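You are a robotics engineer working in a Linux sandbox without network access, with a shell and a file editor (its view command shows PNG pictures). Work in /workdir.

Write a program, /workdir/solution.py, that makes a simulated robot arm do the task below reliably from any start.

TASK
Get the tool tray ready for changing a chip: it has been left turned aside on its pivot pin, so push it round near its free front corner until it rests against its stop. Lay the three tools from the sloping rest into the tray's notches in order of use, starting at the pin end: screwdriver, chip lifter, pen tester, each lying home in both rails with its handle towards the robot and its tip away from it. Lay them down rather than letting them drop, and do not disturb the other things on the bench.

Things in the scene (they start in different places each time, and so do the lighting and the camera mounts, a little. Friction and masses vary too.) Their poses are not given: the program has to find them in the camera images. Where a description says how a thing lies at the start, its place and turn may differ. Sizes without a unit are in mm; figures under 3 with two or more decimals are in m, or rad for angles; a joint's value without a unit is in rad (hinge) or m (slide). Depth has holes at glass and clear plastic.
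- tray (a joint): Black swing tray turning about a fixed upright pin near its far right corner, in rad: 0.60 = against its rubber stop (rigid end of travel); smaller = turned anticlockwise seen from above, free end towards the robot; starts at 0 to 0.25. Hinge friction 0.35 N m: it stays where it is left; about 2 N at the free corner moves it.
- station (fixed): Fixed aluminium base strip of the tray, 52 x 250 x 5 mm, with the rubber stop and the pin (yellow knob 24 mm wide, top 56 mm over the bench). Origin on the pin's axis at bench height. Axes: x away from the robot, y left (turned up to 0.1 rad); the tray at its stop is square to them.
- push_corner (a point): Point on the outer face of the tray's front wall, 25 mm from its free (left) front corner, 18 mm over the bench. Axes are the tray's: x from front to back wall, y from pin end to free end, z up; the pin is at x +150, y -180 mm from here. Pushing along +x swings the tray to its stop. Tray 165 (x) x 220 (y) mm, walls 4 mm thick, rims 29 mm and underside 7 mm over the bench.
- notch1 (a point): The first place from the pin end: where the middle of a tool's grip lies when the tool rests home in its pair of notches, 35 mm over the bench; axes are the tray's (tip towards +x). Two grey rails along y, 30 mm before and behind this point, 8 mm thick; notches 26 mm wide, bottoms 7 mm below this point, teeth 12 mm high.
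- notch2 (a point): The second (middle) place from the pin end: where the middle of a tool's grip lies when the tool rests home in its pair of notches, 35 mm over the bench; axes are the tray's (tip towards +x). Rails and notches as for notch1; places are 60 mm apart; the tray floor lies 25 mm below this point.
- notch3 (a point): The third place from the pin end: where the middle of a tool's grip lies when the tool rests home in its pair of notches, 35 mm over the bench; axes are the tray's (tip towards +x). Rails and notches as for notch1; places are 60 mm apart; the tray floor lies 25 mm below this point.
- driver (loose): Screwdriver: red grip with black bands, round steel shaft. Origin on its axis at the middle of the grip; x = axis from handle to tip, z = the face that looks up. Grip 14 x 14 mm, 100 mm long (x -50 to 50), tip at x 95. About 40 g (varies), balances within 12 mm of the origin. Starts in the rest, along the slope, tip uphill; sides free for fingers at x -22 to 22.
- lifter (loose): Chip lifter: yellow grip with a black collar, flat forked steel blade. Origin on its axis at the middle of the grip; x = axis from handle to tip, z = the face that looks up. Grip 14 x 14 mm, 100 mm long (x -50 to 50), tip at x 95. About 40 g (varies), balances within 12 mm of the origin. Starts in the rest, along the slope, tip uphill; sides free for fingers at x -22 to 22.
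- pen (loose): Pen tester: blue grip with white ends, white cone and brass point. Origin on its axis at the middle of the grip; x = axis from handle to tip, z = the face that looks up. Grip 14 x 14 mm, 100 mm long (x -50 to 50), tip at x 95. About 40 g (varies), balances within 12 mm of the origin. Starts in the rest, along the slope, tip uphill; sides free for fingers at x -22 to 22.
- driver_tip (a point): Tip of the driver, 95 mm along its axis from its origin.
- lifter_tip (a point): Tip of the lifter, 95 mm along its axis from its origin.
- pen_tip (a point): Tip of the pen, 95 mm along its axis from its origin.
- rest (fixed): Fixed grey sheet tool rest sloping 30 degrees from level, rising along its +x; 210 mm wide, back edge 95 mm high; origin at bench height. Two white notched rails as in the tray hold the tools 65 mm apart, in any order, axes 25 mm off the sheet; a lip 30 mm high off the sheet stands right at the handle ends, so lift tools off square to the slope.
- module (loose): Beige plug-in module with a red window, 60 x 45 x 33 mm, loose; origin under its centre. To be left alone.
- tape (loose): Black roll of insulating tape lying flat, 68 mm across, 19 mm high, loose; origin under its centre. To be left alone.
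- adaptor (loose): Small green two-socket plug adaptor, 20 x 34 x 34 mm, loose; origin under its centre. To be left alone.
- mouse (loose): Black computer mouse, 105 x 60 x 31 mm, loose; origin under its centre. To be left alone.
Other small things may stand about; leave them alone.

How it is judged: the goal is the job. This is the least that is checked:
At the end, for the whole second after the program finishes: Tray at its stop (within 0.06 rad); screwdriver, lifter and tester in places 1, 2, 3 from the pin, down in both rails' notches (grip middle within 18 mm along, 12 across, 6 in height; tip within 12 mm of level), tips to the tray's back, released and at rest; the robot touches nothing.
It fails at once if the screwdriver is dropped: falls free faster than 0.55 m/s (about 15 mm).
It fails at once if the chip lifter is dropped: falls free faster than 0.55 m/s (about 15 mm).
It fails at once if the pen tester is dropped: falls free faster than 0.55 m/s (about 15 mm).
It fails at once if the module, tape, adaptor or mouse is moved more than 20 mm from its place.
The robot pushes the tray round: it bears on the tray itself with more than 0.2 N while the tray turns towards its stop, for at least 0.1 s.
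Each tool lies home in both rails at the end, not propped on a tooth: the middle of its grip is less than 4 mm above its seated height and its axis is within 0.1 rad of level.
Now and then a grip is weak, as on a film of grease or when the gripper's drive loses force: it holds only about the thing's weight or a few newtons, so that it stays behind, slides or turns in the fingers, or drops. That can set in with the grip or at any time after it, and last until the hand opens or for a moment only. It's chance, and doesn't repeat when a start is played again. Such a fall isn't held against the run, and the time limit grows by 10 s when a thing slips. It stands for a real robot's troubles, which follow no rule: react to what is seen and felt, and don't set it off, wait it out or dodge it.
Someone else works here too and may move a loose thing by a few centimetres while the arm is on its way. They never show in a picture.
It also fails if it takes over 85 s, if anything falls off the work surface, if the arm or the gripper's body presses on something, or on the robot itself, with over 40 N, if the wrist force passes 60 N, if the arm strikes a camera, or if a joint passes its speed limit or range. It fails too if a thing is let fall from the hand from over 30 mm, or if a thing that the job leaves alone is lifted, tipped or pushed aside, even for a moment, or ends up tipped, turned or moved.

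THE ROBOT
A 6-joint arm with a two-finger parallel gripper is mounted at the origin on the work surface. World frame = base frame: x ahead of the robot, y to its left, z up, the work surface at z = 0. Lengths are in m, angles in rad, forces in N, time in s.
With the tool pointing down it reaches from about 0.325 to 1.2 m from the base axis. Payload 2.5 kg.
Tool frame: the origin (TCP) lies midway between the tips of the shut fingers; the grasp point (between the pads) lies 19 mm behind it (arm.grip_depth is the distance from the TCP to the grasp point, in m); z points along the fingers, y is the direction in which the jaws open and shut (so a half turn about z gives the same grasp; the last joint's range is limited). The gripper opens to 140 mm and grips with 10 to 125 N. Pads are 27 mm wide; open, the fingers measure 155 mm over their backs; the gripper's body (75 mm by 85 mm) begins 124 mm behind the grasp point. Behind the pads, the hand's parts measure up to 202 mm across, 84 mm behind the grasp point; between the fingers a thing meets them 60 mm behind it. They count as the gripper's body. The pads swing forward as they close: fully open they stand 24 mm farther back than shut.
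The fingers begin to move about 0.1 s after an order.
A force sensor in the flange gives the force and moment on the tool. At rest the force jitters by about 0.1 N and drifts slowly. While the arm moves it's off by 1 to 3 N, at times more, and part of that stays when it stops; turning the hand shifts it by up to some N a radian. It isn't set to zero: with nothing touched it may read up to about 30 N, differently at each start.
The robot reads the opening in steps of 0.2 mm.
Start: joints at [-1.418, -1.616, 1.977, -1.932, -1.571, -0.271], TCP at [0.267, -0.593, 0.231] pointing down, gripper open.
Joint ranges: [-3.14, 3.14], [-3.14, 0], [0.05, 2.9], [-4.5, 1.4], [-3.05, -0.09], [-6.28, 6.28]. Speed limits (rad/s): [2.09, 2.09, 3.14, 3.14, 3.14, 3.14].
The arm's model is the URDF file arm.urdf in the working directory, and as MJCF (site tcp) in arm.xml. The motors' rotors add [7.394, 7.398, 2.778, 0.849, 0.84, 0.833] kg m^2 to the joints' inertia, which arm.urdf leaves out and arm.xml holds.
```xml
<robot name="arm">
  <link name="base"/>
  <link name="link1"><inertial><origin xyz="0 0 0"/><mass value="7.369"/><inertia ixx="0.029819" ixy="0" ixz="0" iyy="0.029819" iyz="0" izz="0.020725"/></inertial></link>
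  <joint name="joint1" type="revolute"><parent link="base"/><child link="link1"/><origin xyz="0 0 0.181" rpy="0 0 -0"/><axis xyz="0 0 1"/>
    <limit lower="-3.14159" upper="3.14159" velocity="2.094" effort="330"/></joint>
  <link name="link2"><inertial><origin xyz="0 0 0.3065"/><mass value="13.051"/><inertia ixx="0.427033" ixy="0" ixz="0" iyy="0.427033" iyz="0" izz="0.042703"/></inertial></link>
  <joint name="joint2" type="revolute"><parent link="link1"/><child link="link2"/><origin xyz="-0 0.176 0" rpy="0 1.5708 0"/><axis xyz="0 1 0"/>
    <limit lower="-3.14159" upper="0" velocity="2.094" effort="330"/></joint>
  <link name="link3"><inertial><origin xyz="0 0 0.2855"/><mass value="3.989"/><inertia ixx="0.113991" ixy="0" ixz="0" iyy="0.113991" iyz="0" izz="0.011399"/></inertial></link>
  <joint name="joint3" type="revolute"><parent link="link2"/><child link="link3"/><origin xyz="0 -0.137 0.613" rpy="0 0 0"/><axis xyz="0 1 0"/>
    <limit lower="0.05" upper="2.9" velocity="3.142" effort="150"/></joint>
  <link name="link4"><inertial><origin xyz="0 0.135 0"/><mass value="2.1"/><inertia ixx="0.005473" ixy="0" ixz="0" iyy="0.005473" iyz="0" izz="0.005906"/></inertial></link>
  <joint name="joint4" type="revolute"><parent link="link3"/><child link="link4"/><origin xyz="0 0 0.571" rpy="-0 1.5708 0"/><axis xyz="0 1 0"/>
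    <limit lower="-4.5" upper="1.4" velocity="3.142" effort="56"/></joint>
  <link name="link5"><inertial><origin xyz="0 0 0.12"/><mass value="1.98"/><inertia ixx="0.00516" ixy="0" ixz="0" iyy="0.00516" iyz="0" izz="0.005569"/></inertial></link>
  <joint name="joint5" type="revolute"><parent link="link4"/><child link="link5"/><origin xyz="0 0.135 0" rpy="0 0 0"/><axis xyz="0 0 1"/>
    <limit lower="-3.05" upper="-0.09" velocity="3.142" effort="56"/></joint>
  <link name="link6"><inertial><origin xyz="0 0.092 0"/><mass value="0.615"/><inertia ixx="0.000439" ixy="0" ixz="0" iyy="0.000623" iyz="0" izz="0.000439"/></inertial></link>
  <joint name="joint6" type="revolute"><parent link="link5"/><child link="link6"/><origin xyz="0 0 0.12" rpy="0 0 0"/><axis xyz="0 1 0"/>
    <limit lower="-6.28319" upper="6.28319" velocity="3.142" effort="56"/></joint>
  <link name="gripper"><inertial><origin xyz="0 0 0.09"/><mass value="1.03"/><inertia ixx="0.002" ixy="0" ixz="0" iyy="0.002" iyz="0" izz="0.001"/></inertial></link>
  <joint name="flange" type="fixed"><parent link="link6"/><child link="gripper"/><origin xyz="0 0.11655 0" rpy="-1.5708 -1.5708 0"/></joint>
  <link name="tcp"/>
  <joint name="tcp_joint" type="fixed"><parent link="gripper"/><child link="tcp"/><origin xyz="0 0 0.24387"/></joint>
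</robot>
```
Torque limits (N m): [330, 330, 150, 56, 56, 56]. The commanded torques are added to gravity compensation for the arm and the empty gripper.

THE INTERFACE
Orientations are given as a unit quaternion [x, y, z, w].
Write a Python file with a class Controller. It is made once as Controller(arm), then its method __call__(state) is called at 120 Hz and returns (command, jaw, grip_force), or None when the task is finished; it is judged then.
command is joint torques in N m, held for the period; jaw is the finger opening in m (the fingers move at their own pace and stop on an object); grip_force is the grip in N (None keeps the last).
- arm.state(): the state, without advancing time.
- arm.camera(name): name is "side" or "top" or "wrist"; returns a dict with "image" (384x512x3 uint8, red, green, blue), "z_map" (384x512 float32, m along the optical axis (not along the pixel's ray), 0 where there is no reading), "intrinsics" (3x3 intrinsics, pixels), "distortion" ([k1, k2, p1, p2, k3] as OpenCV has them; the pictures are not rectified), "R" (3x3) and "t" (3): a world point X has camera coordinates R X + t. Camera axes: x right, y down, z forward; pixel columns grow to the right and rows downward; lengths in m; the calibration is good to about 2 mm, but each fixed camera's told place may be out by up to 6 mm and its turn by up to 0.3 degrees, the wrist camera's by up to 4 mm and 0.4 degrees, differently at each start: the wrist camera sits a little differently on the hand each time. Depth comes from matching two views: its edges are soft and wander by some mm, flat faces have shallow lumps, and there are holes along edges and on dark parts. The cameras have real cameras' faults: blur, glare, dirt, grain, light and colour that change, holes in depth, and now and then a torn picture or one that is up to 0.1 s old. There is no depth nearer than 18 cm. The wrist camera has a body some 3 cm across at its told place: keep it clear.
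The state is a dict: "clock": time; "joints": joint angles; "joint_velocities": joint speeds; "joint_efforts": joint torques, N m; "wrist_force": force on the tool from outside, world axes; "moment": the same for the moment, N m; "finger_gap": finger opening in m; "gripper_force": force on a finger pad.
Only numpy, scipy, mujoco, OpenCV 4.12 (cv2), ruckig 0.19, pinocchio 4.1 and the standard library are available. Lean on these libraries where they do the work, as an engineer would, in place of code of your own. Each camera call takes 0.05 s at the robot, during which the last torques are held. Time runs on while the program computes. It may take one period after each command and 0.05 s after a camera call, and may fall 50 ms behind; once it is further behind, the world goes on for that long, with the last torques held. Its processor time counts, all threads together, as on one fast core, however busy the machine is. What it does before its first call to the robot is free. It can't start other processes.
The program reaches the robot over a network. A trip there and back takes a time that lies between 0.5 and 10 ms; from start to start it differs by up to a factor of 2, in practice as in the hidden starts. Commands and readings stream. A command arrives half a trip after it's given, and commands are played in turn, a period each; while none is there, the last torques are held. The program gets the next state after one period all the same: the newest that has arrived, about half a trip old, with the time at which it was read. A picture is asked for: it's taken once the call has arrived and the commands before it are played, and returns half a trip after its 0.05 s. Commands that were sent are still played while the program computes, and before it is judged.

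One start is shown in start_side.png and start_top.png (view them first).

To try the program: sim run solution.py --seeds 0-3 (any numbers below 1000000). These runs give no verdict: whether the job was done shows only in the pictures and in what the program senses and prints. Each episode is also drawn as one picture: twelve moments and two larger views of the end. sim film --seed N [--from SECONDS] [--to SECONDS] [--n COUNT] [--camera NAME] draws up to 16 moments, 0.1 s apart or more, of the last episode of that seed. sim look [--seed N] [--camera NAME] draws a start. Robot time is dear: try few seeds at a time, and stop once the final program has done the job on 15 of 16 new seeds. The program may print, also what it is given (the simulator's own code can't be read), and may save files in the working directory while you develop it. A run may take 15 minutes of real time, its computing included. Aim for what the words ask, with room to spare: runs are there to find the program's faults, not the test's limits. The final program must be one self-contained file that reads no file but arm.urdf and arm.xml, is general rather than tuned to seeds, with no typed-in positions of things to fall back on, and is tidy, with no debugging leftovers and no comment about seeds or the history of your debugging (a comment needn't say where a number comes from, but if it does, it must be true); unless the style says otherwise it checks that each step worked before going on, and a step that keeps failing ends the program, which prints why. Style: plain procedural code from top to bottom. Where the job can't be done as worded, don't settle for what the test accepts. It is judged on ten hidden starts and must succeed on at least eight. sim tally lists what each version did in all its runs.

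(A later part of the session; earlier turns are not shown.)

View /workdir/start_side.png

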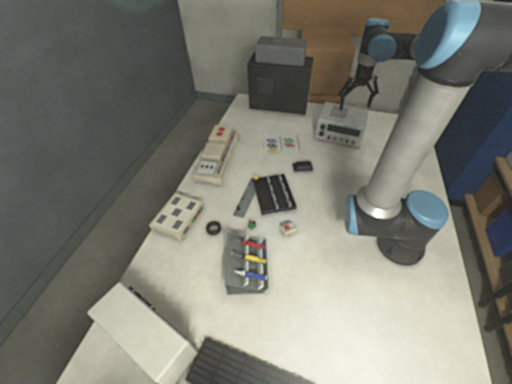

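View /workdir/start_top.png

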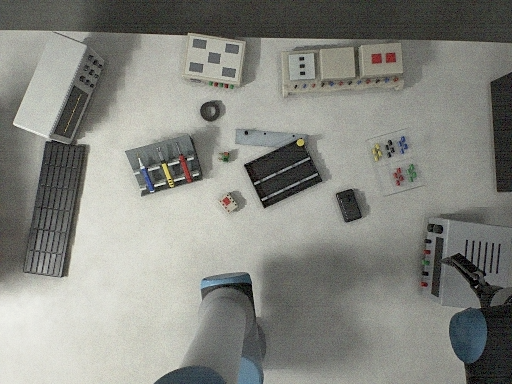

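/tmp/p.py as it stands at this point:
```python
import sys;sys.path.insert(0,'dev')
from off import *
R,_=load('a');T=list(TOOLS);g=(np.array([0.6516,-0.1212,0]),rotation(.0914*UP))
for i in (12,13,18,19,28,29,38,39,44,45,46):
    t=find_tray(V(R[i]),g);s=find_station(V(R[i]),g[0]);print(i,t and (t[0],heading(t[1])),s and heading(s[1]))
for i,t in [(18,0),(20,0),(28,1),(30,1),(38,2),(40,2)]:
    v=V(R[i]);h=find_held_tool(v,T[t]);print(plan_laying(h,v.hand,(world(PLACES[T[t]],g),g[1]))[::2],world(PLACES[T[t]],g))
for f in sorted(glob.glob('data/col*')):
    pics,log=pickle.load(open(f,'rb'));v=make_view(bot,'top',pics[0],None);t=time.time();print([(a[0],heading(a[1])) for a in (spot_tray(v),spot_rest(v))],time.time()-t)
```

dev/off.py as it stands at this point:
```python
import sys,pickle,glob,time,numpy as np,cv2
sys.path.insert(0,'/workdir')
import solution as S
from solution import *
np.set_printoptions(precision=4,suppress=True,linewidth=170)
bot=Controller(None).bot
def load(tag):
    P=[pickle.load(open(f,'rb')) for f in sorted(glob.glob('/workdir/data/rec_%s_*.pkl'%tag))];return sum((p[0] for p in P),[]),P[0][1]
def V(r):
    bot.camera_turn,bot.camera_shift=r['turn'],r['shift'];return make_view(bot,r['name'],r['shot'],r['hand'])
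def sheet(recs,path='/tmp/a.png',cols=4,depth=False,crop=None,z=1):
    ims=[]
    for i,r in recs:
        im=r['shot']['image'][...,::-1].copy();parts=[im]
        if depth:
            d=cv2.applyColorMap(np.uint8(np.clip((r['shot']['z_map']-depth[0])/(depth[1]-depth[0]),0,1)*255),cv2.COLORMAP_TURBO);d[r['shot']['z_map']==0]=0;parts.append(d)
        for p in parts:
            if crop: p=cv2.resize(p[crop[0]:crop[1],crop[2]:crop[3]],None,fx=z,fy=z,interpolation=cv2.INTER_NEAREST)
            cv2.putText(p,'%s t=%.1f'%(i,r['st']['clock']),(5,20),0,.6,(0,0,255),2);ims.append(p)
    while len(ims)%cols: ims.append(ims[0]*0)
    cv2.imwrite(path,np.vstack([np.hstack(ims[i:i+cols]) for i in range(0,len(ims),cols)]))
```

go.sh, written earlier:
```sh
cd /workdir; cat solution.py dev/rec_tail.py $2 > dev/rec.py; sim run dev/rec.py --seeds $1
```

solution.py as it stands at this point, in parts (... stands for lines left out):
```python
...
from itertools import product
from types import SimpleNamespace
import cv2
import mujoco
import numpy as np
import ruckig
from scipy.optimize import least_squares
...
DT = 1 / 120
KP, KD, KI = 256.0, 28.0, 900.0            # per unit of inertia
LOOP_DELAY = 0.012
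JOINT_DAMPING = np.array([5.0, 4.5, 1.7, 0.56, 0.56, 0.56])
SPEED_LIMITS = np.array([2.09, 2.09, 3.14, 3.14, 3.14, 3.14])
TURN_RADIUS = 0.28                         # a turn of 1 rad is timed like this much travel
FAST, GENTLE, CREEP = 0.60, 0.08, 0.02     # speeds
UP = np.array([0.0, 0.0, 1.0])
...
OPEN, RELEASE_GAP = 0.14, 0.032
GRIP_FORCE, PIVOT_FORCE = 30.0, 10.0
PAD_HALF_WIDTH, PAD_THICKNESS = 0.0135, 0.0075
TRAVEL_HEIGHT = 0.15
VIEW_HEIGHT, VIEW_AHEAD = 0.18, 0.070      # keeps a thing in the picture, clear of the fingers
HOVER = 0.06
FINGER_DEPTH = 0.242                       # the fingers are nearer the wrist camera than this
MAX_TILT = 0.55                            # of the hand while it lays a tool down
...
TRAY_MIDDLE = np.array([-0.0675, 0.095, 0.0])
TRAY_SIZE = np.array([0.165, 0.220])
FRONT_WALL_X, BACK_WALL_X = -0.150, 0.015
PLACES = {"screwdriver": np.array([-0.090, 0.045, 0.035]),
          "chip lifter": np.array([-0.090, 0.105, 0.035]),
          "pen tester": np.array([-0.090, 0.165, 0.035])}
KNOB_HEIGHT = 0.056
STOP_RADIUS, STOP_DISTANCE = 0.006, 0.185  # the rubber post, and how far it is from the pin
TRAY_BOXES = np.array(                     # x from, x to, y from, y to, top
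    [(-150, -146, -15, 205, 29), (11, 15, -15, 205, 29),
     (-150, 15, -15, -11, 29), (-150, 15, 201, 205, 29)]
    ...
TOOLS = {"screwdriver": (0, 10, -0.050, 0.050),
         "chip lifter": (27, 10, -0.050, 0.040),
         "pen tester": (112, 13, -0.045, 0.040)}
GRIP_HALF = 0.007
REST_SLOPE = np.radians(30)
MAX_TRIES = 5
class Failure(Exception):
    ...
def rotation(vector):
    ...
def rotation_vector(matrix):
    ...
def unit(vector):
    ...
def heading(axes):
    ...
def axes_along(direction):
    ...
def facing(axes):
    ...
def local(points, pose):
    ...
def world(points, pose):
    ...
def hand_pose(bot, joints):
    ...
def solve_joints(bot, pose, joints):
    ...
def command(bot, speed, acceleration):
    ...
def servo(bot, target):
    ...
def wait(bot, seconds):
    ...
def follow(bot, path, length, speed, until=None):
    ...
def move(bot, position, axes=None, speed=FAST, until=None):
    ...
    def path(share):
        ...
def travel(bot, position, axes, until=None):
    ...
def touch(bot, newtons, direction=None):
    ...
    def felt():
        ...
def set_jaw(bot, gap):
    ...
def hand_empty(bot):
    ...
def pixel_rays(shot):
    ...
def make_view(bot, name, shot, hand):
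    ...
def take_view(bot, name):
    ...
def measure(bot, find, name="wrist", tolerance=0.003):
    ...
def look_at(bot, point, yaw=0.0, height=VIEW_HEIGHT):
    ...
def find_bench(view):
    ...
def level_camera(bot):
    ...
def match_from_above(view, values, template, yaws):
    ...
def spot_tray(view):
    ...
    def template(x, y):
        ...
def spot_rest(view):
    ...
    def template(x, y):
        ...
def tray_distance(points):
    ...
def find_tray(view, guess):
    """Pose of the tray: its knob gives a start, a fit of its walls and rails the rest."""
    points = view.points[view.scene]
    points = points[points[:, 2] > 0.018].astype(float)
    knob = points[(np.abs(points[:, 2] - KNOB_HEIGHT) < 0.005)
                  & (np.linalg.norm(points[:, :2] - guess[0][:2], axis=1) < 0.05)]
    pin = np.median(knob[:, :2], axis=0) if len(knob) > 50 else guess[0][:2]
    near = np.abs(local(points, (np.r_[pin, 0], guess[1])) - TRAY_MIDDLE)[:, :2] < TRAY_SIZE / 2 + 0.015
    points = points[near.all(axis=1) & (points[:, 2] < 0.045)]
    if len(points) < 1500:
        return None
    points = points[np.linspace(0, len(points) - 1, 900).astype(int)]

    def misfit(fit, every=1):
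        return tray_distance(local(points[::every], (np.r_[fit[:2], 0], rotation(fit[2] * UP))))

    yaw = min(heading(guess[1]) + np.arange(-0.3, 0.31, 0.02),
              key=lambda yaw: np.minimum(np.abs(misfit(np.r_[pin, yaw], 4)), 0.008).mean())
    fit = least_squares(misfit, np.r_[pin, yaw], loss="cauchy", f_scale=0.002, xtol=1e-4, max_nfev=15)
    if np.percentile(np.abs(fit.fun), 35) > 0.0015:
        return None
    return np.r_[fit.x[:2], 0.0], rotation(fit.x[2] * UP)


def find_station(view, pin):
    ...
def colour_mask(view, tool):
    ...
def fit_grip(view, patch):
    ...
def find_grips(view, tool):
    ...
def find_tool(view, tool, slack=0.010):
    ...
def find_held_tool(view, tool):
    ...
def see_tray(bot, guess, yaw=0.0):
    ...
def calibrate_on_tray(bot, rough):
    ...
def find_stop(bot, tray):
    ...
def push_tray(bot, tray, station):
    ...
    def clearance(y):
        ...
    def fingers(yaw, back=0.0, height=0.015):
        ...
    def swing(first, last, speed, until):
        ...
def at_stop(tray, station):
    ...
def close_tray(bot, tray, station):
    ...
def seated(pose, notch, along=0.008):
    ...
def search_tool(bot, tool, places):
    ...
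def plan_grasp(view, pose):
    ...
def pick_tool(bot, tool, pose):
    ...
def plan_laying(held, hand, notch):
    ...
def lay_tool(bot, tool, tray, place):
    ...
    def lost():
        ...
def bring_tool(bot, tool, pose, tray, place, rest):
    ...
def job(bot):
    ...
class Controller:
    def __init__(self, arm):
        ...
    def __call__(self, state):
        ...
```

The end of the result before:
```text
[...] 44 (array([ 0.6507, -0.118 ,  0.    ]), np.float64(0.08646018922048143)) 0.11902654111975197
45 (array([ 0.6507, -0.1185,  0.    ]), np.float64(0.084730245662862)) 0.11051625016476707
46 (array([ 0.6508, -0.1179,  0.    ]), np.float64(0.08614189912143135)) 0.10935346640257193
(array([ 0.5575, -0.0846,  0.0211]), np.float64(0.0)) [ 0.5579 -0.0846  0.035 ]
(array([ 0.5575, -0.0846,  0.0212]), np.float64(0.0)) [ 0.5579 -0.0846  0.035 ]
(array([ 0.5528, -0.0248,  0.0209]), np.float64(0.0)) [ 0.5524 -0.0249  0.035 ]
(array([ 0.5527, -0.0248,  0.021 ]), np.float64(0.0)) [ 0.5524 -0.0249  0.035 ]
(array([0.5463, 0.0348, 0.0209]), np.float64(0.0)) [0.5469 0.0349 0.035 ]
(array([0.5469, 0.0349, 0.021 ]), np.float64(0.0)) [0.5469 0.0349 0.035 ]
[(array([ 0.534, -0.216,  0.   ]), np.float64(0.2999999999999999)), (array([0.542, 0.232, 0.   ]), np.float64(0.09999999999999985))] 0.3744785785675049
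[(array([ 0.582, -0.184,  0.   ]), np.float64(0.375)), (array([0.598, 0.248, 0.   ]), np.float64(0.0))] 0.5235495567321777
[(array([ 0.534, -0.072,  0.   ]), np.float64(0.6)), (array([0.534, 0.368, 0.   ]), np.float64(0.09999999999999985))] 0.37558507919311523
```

```bash
cd /workdir; cat > /tmp/ed.py <<'E'
s=open('/workdir/solution.py').read()
def rep(a,b):
    global s
    assert s.count(a)==1,(s.count(a),a); s=s.replace(a,b)
def between(a,b,new):
    global s
    i=s.index(a);j=s.index(b,i);s=s[:i]+new+s[j:]
def save(): open('/workdir/solution.py','w').write(s)
E
cat > /tmp/e.py <<'E'
from ed import *
rep('''    fit = least_squares(''','''    lanes = local(points, (np.r_[pin, 0], rotation(yaw * UP)))[:, 1:2] - [y for _, y, _ in PLACES.values()]
    points = points[np.abs(lanes).min(axis=1) > GRIP_HALF + 0.003]      # tools may lie there
    fit = least_squares(''')
save()
E
python3 /tmp/e.py; python3 /tmp/p.py | head -11; sh dev/go.sh 2-5
```

```text
12 (array([ 0.6516, -0.121 ,  0.    ]), np.float64(0.09344510786128038)) 0.11312557657369192
13 (array([ 0.6514, -0.1213,  0.    ]), np.float64(0.08849672680815421)) 0.11253529402203977
18 (array([ 0.6513, -0.1221,  0.    ]), np.float64(0.08771501001027436)) 0.09760965765684436
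19 (array([ 0.6516, -0.122 ,  0.    ]), np.float64(0.09023992513057698)) 0.09776837382125825
28 (array([ 0.6518, -0.1211,  0.    ]), np.float64(0.09149179883037455)) 0.10924401071155954
29 (array([ 0.6514, -0.121 ,  0.    ]), np.float64(0.08812472187168666)) 0.10352792163417933
38 (array([ 0.6516, -0.1208,  0.    ]), np.float64(0.08956065846322613)) 0.09679527575263103
39 (array([ 0.6512, -0.1211,  0.    ]), np.float64(0.08605489619253935)) 0.09663746166684595
44 (array([ 0.6512, -0.1212,  0.    ]), np.float64(0.08851869343148176)) 0.11902654111975197
45 (array([ 0.6511, -0.1212,  0.    ]), np.float64(0.08795163936417442)) 0.11051625016476707
46 (array([ 0.6514, -0.1216,  0.    ]), np.float64(0.08966474617669273)) 0.10935346640257193
seed 2: ran (43.56 s, 0.45 s of it while the program computed)
  peaks (forces smoothed over 0.04 s; joint_speed as a share of its limit): {'wrist_N': 29.99, 'joint_speed': 0.7}
  printed:
    Done: the tray is at its stop and the three tools lie in their places.
    5.5/10 calibrate_on_tray (array([ 0.6739, -0.241 ]), np.float64(0.368), array([ 0.0036,  0.0001, -0.0014]))
    5.9/12 find_stop -0.094
    10.1/12 follow ('cut', array([ 0.5279, -0.0372,  0.015 ]), 0.0)
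    11.9/14 close_tray (array([ 0.6741, -0.2403]), np.float64(-0.086))
    20.1/19 follow ('cut', array([ 0.5884, -0.1878,  0.02  ]), 0.012561)
    21.5/23 lay_tool ('screwdriver', array([-0.4,  0.5,  0.2]), array([-0.003, -0.002]))
    28.9/27 follow ('cut', array([ 0.5948, -0.1281,  0.0199]), 0.012561)
    30.3/31 lay_tool ('chip lifter', array([ 1.2, -0.7,  0.4]), array([ 0.004, -0.004]))
    37.9/35 follow ('cut', array([ 0.5981, -0.0682,  0.0198]), 0.012561)
    39.5/40 lay_tool ('pen tester', array([-0.3,  0.5,  0.2]), array([-0.   , -0.005]))
    rec 040108 end 42.2
seed 3: ran (43.88 s, 0.38 s of it while the program computed)
  peaks (forces smoothed over 0.04 s; joint_speed as a share of its limit): {'wrist_N': 30.29, 'joint_speed': 0.7}
  printed:
    Done: the tray is at its stop and the three tools lie in their places.
    5.4/10 calibrate_on_tray (array([ 0.6785, -0.2563]), np.float64(0.593), array([0.0004, 0.    , 0.0011]))
    5.8/12 find_stop 0.01
    10.6/12 follow ('cut', array([ 0.5138, -0.0673,  0.015 ]), 0.0)
    12.4/14 close_tray (array([ 0.6785, -0.2558]), np.float64(0.015))
    17.4/17 pick_tool ('screwdriver', True, 0.013196999999999999, 16.212461292743683)
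    22.2/23 lay_tool ('screwdriver', array([-0.6,  0.1,  0.3]), array([-0.001, -0.001]))
    29.5/27 follow ('cut', array([ 0.587 , -0.1522,  0.0197]), 0.012561)
    31.0/31 lay_tool ('chip lifter', array([ 0.5, -0.3,  0.2]), array([-0.001,  0.001]))
    38.4/35 follow ('cut', array([ 0.5859, -0.0922,  0.0198]), 0.012561)
    39.9/39 lay_tool ('pen tester', array([-0.8,  0.5,  0.3]), array([0.006, 0.003]))
    rec 018720 end 42.5
seed 4: ran (43.27 s, 0.27 s of it while the program computed)
  peaks (forces smoothed over 0.04 s; joint_speed as a share of its limit): {'wrist_N': 31.98, 'joint_speed': 0.7}
  printed:
    Done: the tray is at its stop and the three tools lie in their places.
    5.3/10 calibrate_on_tray (array([ 0.6932, -0.2587]), np.float64(0.368), array([-0.0006,  0.0007, -0.0042]))
    5.7/12 find_stop -0.086
    9.8/12 follow ('cut', array([ 0.5456, -0.0747,  0.015 ]), -0.0)
    11.7/14 close_tray (array([ 0.6935, -0.2583]), np.float64(-0.081))
    19.8/19 follow ('cut', array([ 0.6077, -0.2062,  0.0199]), 0.012561)
    21.3/23 lay_tool ('screwdriver', array([-0.4, -0.1,  0.5]), array([0.001, 0.001]))
    29.1/27 follow ('cut', array([ 0.6128, -0.1464,  0.0199]), 0.012561)
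    30.6/31 lay_tool ('chip lifter', array([ 0.4, -1. ,  0.5]), array([ 0.016, -0.001]))
    37.7/35 follow ('cut', array([ 0.6169, -0.0865,  0.02  ]), 0.012561)
    39.2/39 lay_tool ('pen tester', array([-0.5, -0. ,  0.6]), array([0.006, 0.002]))
    rec 015391 end 41.9
seed 5: ran (43.93 s, 0.44 s of it while the program computed)
  peaks (forces smoothed over 0.04 s; joint_speed as a share of its limit): {'wrist_N': 22.97, 'joint_speed': 0.7}
  printed:
    Done: the tray is at its stop and the three tools lie in their places.
    5.6/10 calibrate_on_tray (array([ 0.6772, -0.1476]), np.float64(0.541), array([-0.0019, -0.0006, -0.0004]))
    6.0/12 find_stop -0.053
    10.6/12 follow ('cut', array([0.5228, 0.0308, 0.015 ]), 0.0)
    12.4/14 close_tray (array([ 0.6775, -0.1478]), np.float64(-0.049))
    20.6/19 follow ('cut', array([ 0.5895, -0.0984,  0.0201]), 0.012561)
    22.0/23 lay_tool ('screwdriver', array([-0.6,  0.5, -0.2]), array([-0.004, -0.001]))
    29.7/27 follow ('cut', array([ 0.5939, -0.0385,  0.0199]), 0.012561)
    31.2/31 lay_tool ('chip lifter', array([ 0.3,  0.3, -0.3]), array([-0.006,  0.001]))
    38.4/35 follow ('cut', array([0.5949, 0.0215, 0.02  ]), 0.012561)
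    39.9/39 lay_tool ('pen tester', array([-0.4,  0.4, -0.1]), array([-0.002,  0.003]))
    rec 020357 end 42.6
seed 2 drawn, picture: /workdir/pics/film_11_2.png
seed 3 drawn, picture: /workdir/pics/film_11_3.png
seed 4 drawn, picture: /workdir/pics/film_11_4.png
seed 5 drawn, picture: /workdir/pics/film_11_5.png
4 run
```

```bash
cd /workdir; cat > /tmp/p.py <<'E'
import sys;sys.path.insert(0,'dev')
from off import *
R,L=load('015391')
def show(a,b,k):
    s=L[(L[:,0]>a)&(L[:,0]<b)][::k];f0=s[0,13:16]
    for l in s: print('%.2f'%l[0],(hand_pose(bot,l[1:7])[0]*1000).round(1),((hand_pose(bot,l[7:13])[0]-hand_pose(bot,l[1:7])[0])*1000).round(1),(l[13:16]-f0).round(1),l[16:].round(4))
show(7,10.2,8);print();show(18.9,20.7,6)
R,L=load('018720');print();show(15.5,22,16)
E
python3 /tmp/p.py
```

View /workdir/pics/film_11_3.png

```text
7.01 [ 470.  -162.4   29.6] [ 0.1 -0.  -1. ] [0. 0. 0.] [0. 0. 0.]
7.08 [ 470.1 -162.5   24.4] [ 0.   0.1 -1. ] [-0.9 -0.5  0.1] [0. 0. 0.]
7.14 [ 470.1 -162.5   19. ] [ 0.   0.1 -1. ] [-0.3  0.  -0.9] [0. 0. 0.]
7.21 [ 470.1 -162.4   15.3] [ 0.1 -0.  -0.1] [-0.9 -0.2 -2.9] [0. 0. 0.]
7.28 [ 470.1 -162.4   15.6] [ 0.  -0.  -0.6] [-1.   0.1  0.3] [0. 0. 0.]
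7.34 [ 471.3 -162.1   15.4] [ 0.2  0.1 -0.4] [-0.6  0.3 -0.2] [0. 0. 0.]
7.41 [ 473.3 -161.3   15.1] [ 0.1  0.1 -0.1] [-0.7 -0.  -0.9] [0. 0. 0.]
7.47 [ 475.  -160.6   14.9] [0.3 0.1 0.1] [-1.   0.3 -0.6] [0. 0. 0.]
7.54 [ 476.8 -159.9   14.8] [0.4 0.1 0.2] [-0.8 -0.2 -0.4] [0. 0. 0.]
7.61 [ 478.6 -159.2   14.8] [0.4 0.2 0.2] [-0.8  0.2 -0.3] [0. 0. 0.]
7.67 [ 479.3 -158.9   14.8] [0.2 0.  0.2] [-0.6  0.2 -0.6] [0. 0. 0.]
7.74 [ 479.4 -158.4   14.9] [0.6 0.7 0.1] [-1.6 -2.2 -0.5] [0. 0. 0.]
7.81 [ 481.3 -154.5   14.9] [0.6 0.7 0.1] [-1.1 -1.8 -0.6] [-0.      0.8156  0.    ]
7.88 [ 483.2 -150.7   14.9] [0.8 1.  0.1] [-1.  -1.6  0.1] [-0.      0.8412  0.    ]
7.94 [ 485.2 -146.9   14.9] [0.9 1.3 0.1] [-2.6 -0.8 -0.2] [-0.      0.9981  0.    ]
8.01 [ 487.4 -142.9   14.9] [1.  1.3 0.1] [-2.8 -1.   0.1] [-0.      1.1581  0.    ]
8.07 [ 489.8 -138.7   14.9] [1.  1.2 0.1] [-3.1 -2.1 -0.4] [-0.      1.1664  0.    ]
8.14 [ 492.3 -134.6   14.9] [1.  1.1 0.1] [-2.7 -2.4  0.4] [-0.      0.8628  0.    ]
8.21 [ 494.9 -130.5   14.9] [0.9 0.9 0.1] [-2.2 -2.1  0.2] [-0.      0.9171  0.    ]
8.28 [ 497.5 -126.5   14.9] [0.8 0.8 0.1] [-2.9 -1.  -0.1] [-0.      1.1013  0.    ]
8.34 [ 500.3 -122.5   14.9] [0.8 0.7 0.1] [-3.7 -1.1  0.1] [-0.     1.105  0.   ]
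8.41 [ 503.  -118.7   14.8] [0.7 0.6 0.2] [-4.1 -1.8 -0.1] [-0.      0.8595  0.    ]
8.47 [ 505.9 -114.9   14.9] [0.7 0.5 0.1] [-3.6 -1.4  0.4] [-0.      0.9139  0.    ]
8.54 [ 508.8 -111.2   14.9] [0.7 0.5 0.1] [-4.4 -1.5 -0.8] [-0.      0.9893  0.    ]
8.61 [ 511.7 -107.6   14.9] [0.7 0.5 0.1] [-4.1 -1.7 -0.2] [-0.      1.2641  0.    ]
8.68 [ 514.8 -104.    14.9] [0.7 0.5 0.1] [-3.2 -1.8 -0.9] [-0.      0.9743  0.    ]
8.74 [ 517.9 -100.6   14.9] [0.7 0.5 0.1] [-3.4 -1.7 -0.6] [-0.      0.7859  0.    ]
8.81 [521.  -97.1  14.9] [0.8 0.4 0.1] [-3.5 -1.5 -0.4] [-0.      0.9252  0.    ]
8.88 [524.2 -93.7  14.9] [0.8 0.4 0.1] [-3.4 -1.8 -0.6] [-0.      0.8161  0.    ]
8.94 [527.5 -90.5  14.8] [0.8 0.5 0.2] [-3.5 -1.1 -0.2] [-0.      0.9617  0.    ]
9.01 [530.9 -87.2  14.9] [0.8 0.4 0.1] [-3.9 -2.1 -0.9] [-0.      0.8634  0.    ]
9.07 [534.3 -84.   14.9] [0.8 0.4 0.1] [-4.4 -1.1  0.1] [-0.      1.1933  0.    ]
9.14 [537.6 -81.1  14.9] [0.4 0.1 0.1] [-1.9 -0.9  0.1] [-0.      0.7034  0.    ]
9.21 [538.4 -80.4  14.9] [ 0.2 -0.1  0.1] [-2.3 -0.5  0.5] [-0.      0.0028  0.    ]
9.28 [538.5 -80.4  15. ] [ 0.1 -0.1  0. ] [-4.  -1.1  0.1] [-0.      0.8635  0.    ]
9.34 [538.7 -80.3  15. ] [ 0.1 -0.1  0. ] [-4.5 -0.9 -0.3] [-0.      1.2033  0.    ]
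9.41 [539.6 -79.5  15. ] [ 0.1 -0.2  0. ] [-3.7 -0.2 -0.3] [-0.      0.9092  0.    ]
9.47 [540.6 -78.6  15. ] [ 0.1 -0.1  0. ] [-4.  -0.4  0.4] [-0.      1.1852  0.    ]
9.54 [541.5 -77.8  14.9] [ 0.2 -0.1  0.1] [-4.1 -1.6  0.6] [-0.      0.7029  0.    ]
9.61 [542.4 -77.   14.9] [ 0.2 -0.   0.1] [-4.3 -1.2 -0.2] [-0.      1.1721  0.    ]
9.68 [543.5 -76.2  14.9] [0.3 0.  0.1] [-4.4 -0.3  0.9] [-0.      1.2999  0.    ]
9.74 [544.5 -75.3  14.9] [ 0.2 -0.1  0.1] [-4.2 -1.3  0.6] [-0.      0.9869  0.    ]
9.81 [544.8 -74.9  14.8] [0.8 0.2 0.2] [-5.4 -1.2  1.6] [-0.      1.7347  0.    ]
9.88 [544.8 -75.   14.9] [0.5 0.4 0.1] [-3.6 -1.8 -1.3] [-0.      0.8259  0.    ]
9.94 [542.7 -74.5  15.2] [-1.   0.2 -0.2] [-1.2 -0.7 -0.1] [-0.  0.  0.]
10.01 [538.3 -73.8  15.5] [-1.2 -0.  -0.5] [-3.7 -0.8  0.1] [-0.  0.  0.]
10.07 [537.1 -73.7  15.6] [-1.4 -0.1 -0.6] [-3.  -0.7 -0.3] [-0.  0.  0.]
10.14 [537.5 -73.8  15.6] [-1.9 -0.  -0.2] [-1.7 -0.5 -1.7] [-0.  0.  0.]

18.91 [ 607.6 -206.1   87.2] [ 0.  -0.1 -3. ] [0. 0. 0.] [ 0.0126 29.436   0.    ]
18.96 [ 607.7 -206.1   72.8] [-0.1 -0.1 -3.4] [-0.3 -0.3 -1.7] [ 0.0126 29.4307  0.    ]
19.01 [ 607.7 -206.2   59.4] [-0. -0. -3.] [ 1.  -0.2 -2.9] [ 0.0126 29.4278  0.    ]
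19.06 [ 607.7 -206.1   49.8] [-0.  -0.1 -2.2] [-0.3  0.5 -5.6] [ 0.0126 29.4214  0.    ]
19.11 [ 607.8 -206.2   45.4] [-0.1 -0.  -1.9] [ 0.3 -0.5 -3.9] [ 0.0126 29.4275  0.    ]
19.16 [ 607.8 -206.2   44.5] [-0.1  0.  -2. ] [-0.1  0.9 -1.5] [ 0.0126 29.4316  0.    ]
19.21 [ 607.7 -206.2   44.2] [-0.   0.  -1.8] [-0.  -0.1  0.2] [ 0.0126 29.4377  0.    ]
19.26 [ 607.8 -206.2   42.9] [-0.1 -0.  -1.6] [-0.3  0.1  0.1] [ 0.0126 29.4387  0.    ]
19.31 [ 607.7 -206.1   39.8] [ 0.1 -0.1 -0.5] [ 0.7 -0.6 -1.4] [ 0.0126 29.4333  0.    ]
19.36 [ 607.6 -206.1   37.4] [ 0.1 -0.1 -0. ] [-0.4  0.6 -1.1] [ 0.0126 29.4329  0.    ]
19.41 [ 607.6 -206.2   35.3] [ 0.1 -0.   0. ] [-0.1 -0.1 -0.8] [ 0.0126 29.4346  0.    ]
19.46 [ 607.7 -206.1   33.4] [ 0.1 -0.1 -0. ] [-0.5  0.9 -1.3] [ 0.0126 29.4343  0.    ]
19.51 [ 607.7 -206.2   31.5] [-0.   0.  -0.2] [-0.3  0.1 -0.8] [ 0.0126 29.4342  0.    ]
19.56 [ 607.7 -206.3   29.6] [ 0.   0.1 -0.3] [ 0.6 -0.  -0.6] [ 0.0126 29.4351  0.    ]
19.61 [ 607.7 -206.3   27.7] [ 0.   0.1 -0.3] [ 0.1  0.3 -1. ] [ 0.0126 29.4336  0.    ]
19.66 [ 607.7 -206.3   25.7] [-0.   0.1 -0.4] [-0.   0.1 -0.7] [ 0.0126 29.4338  0.    ]
19.71 [ 607.7 -206.3   23.7] [-0.   0.1 -0.4] [-0.1  0.2 -0.8] [ 0.0126 29.4348  0.    ]
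19.76 [ 607.8 -206.3   21.8] [-0.1  0.1 -0.4] [-0.4  0.5  0.8] [ 0.0126 29.7624  0.    ]
19.81 [ 608.1 -206.5   21.1] [-0.4  0.3 -1.2] [-13.9   9.5  29.4] [ 0.0126 32.7148  0.    ]
19.86 [ 607.9 -206.3   21.7] [-0.2  0.1 -1.8] [0.2 0.6 0.8] [ 0.0126 29.6236  0.    ]
19.91 [ 607.9 -206.3   21.2] [-0.2  0.1 -1.3] [-7.2  3.9 17.5] [ 0.0126 31.4556  0.    ]
19.96 [ 607.9 -206.2   21.2] [-0.2  0.  -1.3] [-3.5  2.8 13.1] [ 0.0126 31.0483  0.    ]
20.01 [ 607.9 -206.2   21.2] [-0.2  0.  -1.3] [-6.8  5.1 18.8] [ 0.0126 31.6255  0.    ]
20.06 [ 607.9 -206.3   21.2] [-0.2  0.1 -1.3] [-7.1  4.7 16. ] [ 0.0126 31.3353  0.    ]
20.18 [ 607.9 -206.3   21.2] [-0.2  0.1 -1.2] [-10.5   7.3  23.8] [ 0.0126 32.1093  0.    ]
20.29 [ 607.9 -206.3   21.2] [-0.2  0.1 -1.3] [-8.8  6.3 24.2] [ 0.0126 32.2134  0.032 ]
20.34 [ 607.9 -206.3   21.2] [-0.2  0.1 -1.3] [-7.7  4.3 21.3] [ 0.0126 31.851   0.032 ]
20.39 [ 607.8 -206.2   20.9] [-0.1  0.  -1. ] [ 0.2  0.5 -0.3] [0.0165 0.     0.032 ]
20.44 [ 607.6 -206.1   19.7] [ 0.1 -0.1  0.2] [ 0.8  0.6 -0.1] [0.0286 0.     0.032 ]
20.49 [ 607.5 -206.1   18.8] [ 0.2 -0.1  1.4] [-0.1  0.2 -1.5] [0.032 0.    0.032]
20.54 [ 607.5 -206.1   19.6] [ 0.2 -0.1  2.6] [ 0.1 -0.3 -3.1] [0.032 0.    0.032]
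20.59 [ 607.4 -206.1   24.8] [ 0.3 -0.1  3.6] [ 0.2 -0.6 -5.1] [0.032 0.    0.032]
20.64 [ 607.5 -206.1   35.5] [ 0.1 -0.1  3.6] [-0.2  0.4 -1.9] [0.032 0.    0.032]
20.69 [ 607.4 -206.2   49.4] [0.  0.  3.4] [ 0.  -0.3 -1.2] [0.032 0.    0.032]

15.51 [513.  304.3 115.1] [ 0.6  0.1 -0.9] [0. 0. 0.] [0.07 0.   0.04]
15.64 [524.4 305.8  97.3] [ 0.5  0.1 -0.7] [ 2.9  0.7 -2.5] [0.042 0.    0.04 ]
15.78 [529.8 306.6  89.1] [ 0.4  0.1 -0.9] [ 1.7  0.6 -2.5] [0.0401 0.     0.04  ]
15.91 [531.3 306.9  86.6] [ 0.7  0.1 -1.3] [ 0.5  0.3 -1.6] [0.0401 0.     0.04  ]
16.04 [536.9 308.   76.6] [ 0.2  0.1 -0.6] [-0.  -0.4 -2.6] [0.0401 0.     0.04  ]
16.18 [541.9 309.   67.6] [ 0.5  0.1 -0.8] [ 1.2 -0.3 -3. ] [0.0401 0.     0.04  ]
16.31 [547.  310.   58.4] [ 0.6  0.1 -0.8] [ 1.2  0.  -1.8] [0.0401 0.     0.04  ]
16.44 [549.1 310.4  54.9] [ 0.3  0.  -0.4] [ 0.7  0.5 -1.6] [0.0401 0.     0.    ]
16.57 [549.3 310.4  54.5] [ 0.   0.  -0.1] [ 0.9  0.3 -2.2] [0.034 0.    0.   ]
16.71 [549.2 310.4  54.5] [ 0.1  0.  -0.1] [-0.   0.1 -2.6] [ 0.0126 29.6192  0.    ]
16.84 [549.  310.3  54.7] [-0.1  0.   0.5] [ 2.   1.  -4.6] [ 0.0126 29.635   0.    ]
16.98 [540.  308.6  70.4] [-0.7 -0.1  1.9] [ 2.   1.1 -3.4] [ 0.013  20.8735  0.    ]
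17.11 [524.3 305.4  98.6] [-1.3 -0.2  2.4] [ 2.5  0.6 -1.7] [ 0.0132 16.2574  0.    ]
17.24 [510.7 302.8 123. ] [-1.  -0.2  1.7] [-0.7 -0.7 -0.9] [ 0.0132 16.2294  0.    ]
17.38 [508.5 302.4 126.4] [-0.8 -0.2  1.7] [ 1.4  0.1 -4. ] [ 0.0132 16.2101  0.    ]
17.51 [507.7 302.2 135.3] [ 0.  -0.   1.2] [ 0.6  0.1 -5.5] [ 0.0132 16.2117  0.    ]
17.64 [507.6 302.2 149.7] [ 0.2 -0.  -0.2] [ 0.8  0.5 -0.4] [ 0.0132 16.2244  0.    ]
17.77 [507.6 301.5 149.3] [ 0.4 -0.6  0.7] [ 0.8  2.7 -3.5] [ 0.0132 16.2155  0.    ]
17.91 [511.  280.5 150.1] [ 0.5 -2.4 -0.1] [-1.4  3.9 -3.7] [ 0.0132 16.2391  0.    ]
18.04 [519.6 225.5 150.2] [ 0.9 -5.  -0.2] [-0.2  1.9 -2.1] [ 0.0132 16.2363  0.    ]
18.18 [532.  149.3 149.9] [ 0.6 -6.4  0.1] [ 2.9 -1.7 -3. ] [ 0.0132 16.2335  0.    ]
18.31 [544.5  71.9 149.7] [ 0.3 -7.8  0.3] [ 1.4  2.6 -1. ] [ 0.0132 16.2318  0.    ]
18.44 [556.7  -6.6 150. ] [ 0.3 -7.8 -0. ] [ 0.5  3.  -1.8] [ 0.0132 16.2315  0.    ]
18.57 [568.6 -85.4 150.1] [ 0.7 -7.7 -0.1] [ 2.2  1.1 -2.5] [ 0.0132 16.2317  0.    ]
18.71 [ 579.7 -158.5  150.3] [ 0.7 -5.8 -0.3] [ 2.5 -2.5 -4.3] [ 0.0132 16.2302  0.    ]
18.84 [ 585.9 -200.3  150.3] [ 0.7 -3.8 -0.3] [ 1.4 -2.4 -2.7] [ 0.0132 16.2299  0.    ]
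18.98 [ 587.3 -210.8  150.2] [ 0.5 -1.4 -0.2] [ 1.4  0.1 -2.3] [ 0.0132 16.2298  0.    ]
19.11 [ 587.6 -212.7  150.1] [ 0.2  0.5 -0.1] [ 1.4  0.3 -2.6] [ 0.0132 16.2278  0.    ]
19.31 [ 587.9 -214.2  149.9] [-0.1  2.   0.1] [ 2.1 -1.8 -2.7] [ 0.0132 16.2279  0.    ]
19.51 [ 587.9 -213.1  147.4] [-0.   1.  -1.2] [ 1.9 -0.1  0.2] [ 0.0132 16.2377  0.    ]
19.64 [ 587.9 -212.2  118.8] [ 0.   0.  -2.1] [ 1.9  0.8 -0.7] [ 0.0132 16.2308  0.    ]
19.77 [ 588.  -212.1   80.1] [-0.1 -0.  -3.4] [ 1.8 -1.6 -0.6] [ 0.0132 16.2294  0.    ]
19.91 [ 588.  -212.    48.7] [-0.1 -0.1 -2.1] [ 0.5  0.7 -6.2] [ 0.0132 16.2152  0.    ]
20.04 [ 588.  -212.1   44.2] [-0.1 -0.1 -1.8] [ 1.   0.6 -2.4] [ 0.0132 16.2273  0.    ]
20.18 [ 588.  -212.1   38.6] [ 0.  -0.  -0.3] [ 0.9  0.4 -3.6] [ 0.0132 16.2256  0.    ]
20.31 [ 587.9 -212.    33. ] [ 0.  -0.1 -0. ] [ 0.3  1.1 -3. ] [ 0.0132 16.2264  0.    ]
20.44 [ 588.  -212.1   27.9] [-0.  -0.  -0.2] [ 1.2  0.4 -2.6] [ 0.0132 16.227   0.    ]
20.57 [ 588.  -212.2   22.8] [-0.1  0.  -0.4] [ 1.3 -0.1 -2.6] [ 0.0132 16.227   0.    ]
20.71 [ 588.2 -212.2   19.8] [-0.2  0.1 -0.4] [ 0.9  0.  -2.8] [ 0.0132 16.1111  0.    ]
20.84 [ 588.  -212.2   19.6] [ 0.   0.  -0.1] [ 1.3  0.3 -2.2] [ 0.0132 16.1401  0.    ]
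21.04 [ 588.  -212.2   19.5] [-0.   0.1 -0. ] [ 0.9  0.8 -1.4] [ 0.0132 16.2383  0.    ]
21.24 [ 588.  -212.2   19.5] [-0.1  0.1 -0. ] [ 1.   0.8 -1.9] [0.0142 1.7013 0.032 ]
21.38 [ 588.  -212.2   19.6] [-0.   0.   0.5] [ 1.1  0.2 -3.2] [0.032 0.    0.032]
21.51 [ 587.8 -212.1   36.6] [ 0.  -0.1  2.1] [ 1.5  1.4 -2.9] [0.032 0.    0.032]
21.64 [ 587.7 -212.2   73.3] [-0.1  0.   2.2] [ 1.3  0.5 -0.5] [0.032 0.    0.032]
21.77 [ 587.5 -212.3   91.1] [-0.1  0.1  1.9] [ 1.1  0.8 -0.8] [0.032 0.    0.032]
21.91 [ 587.4 -212.1   92.3] [ 0.  -0.   1.2] [ 1.5  0.9 -2.6] [0.032 0.    0.032]
```

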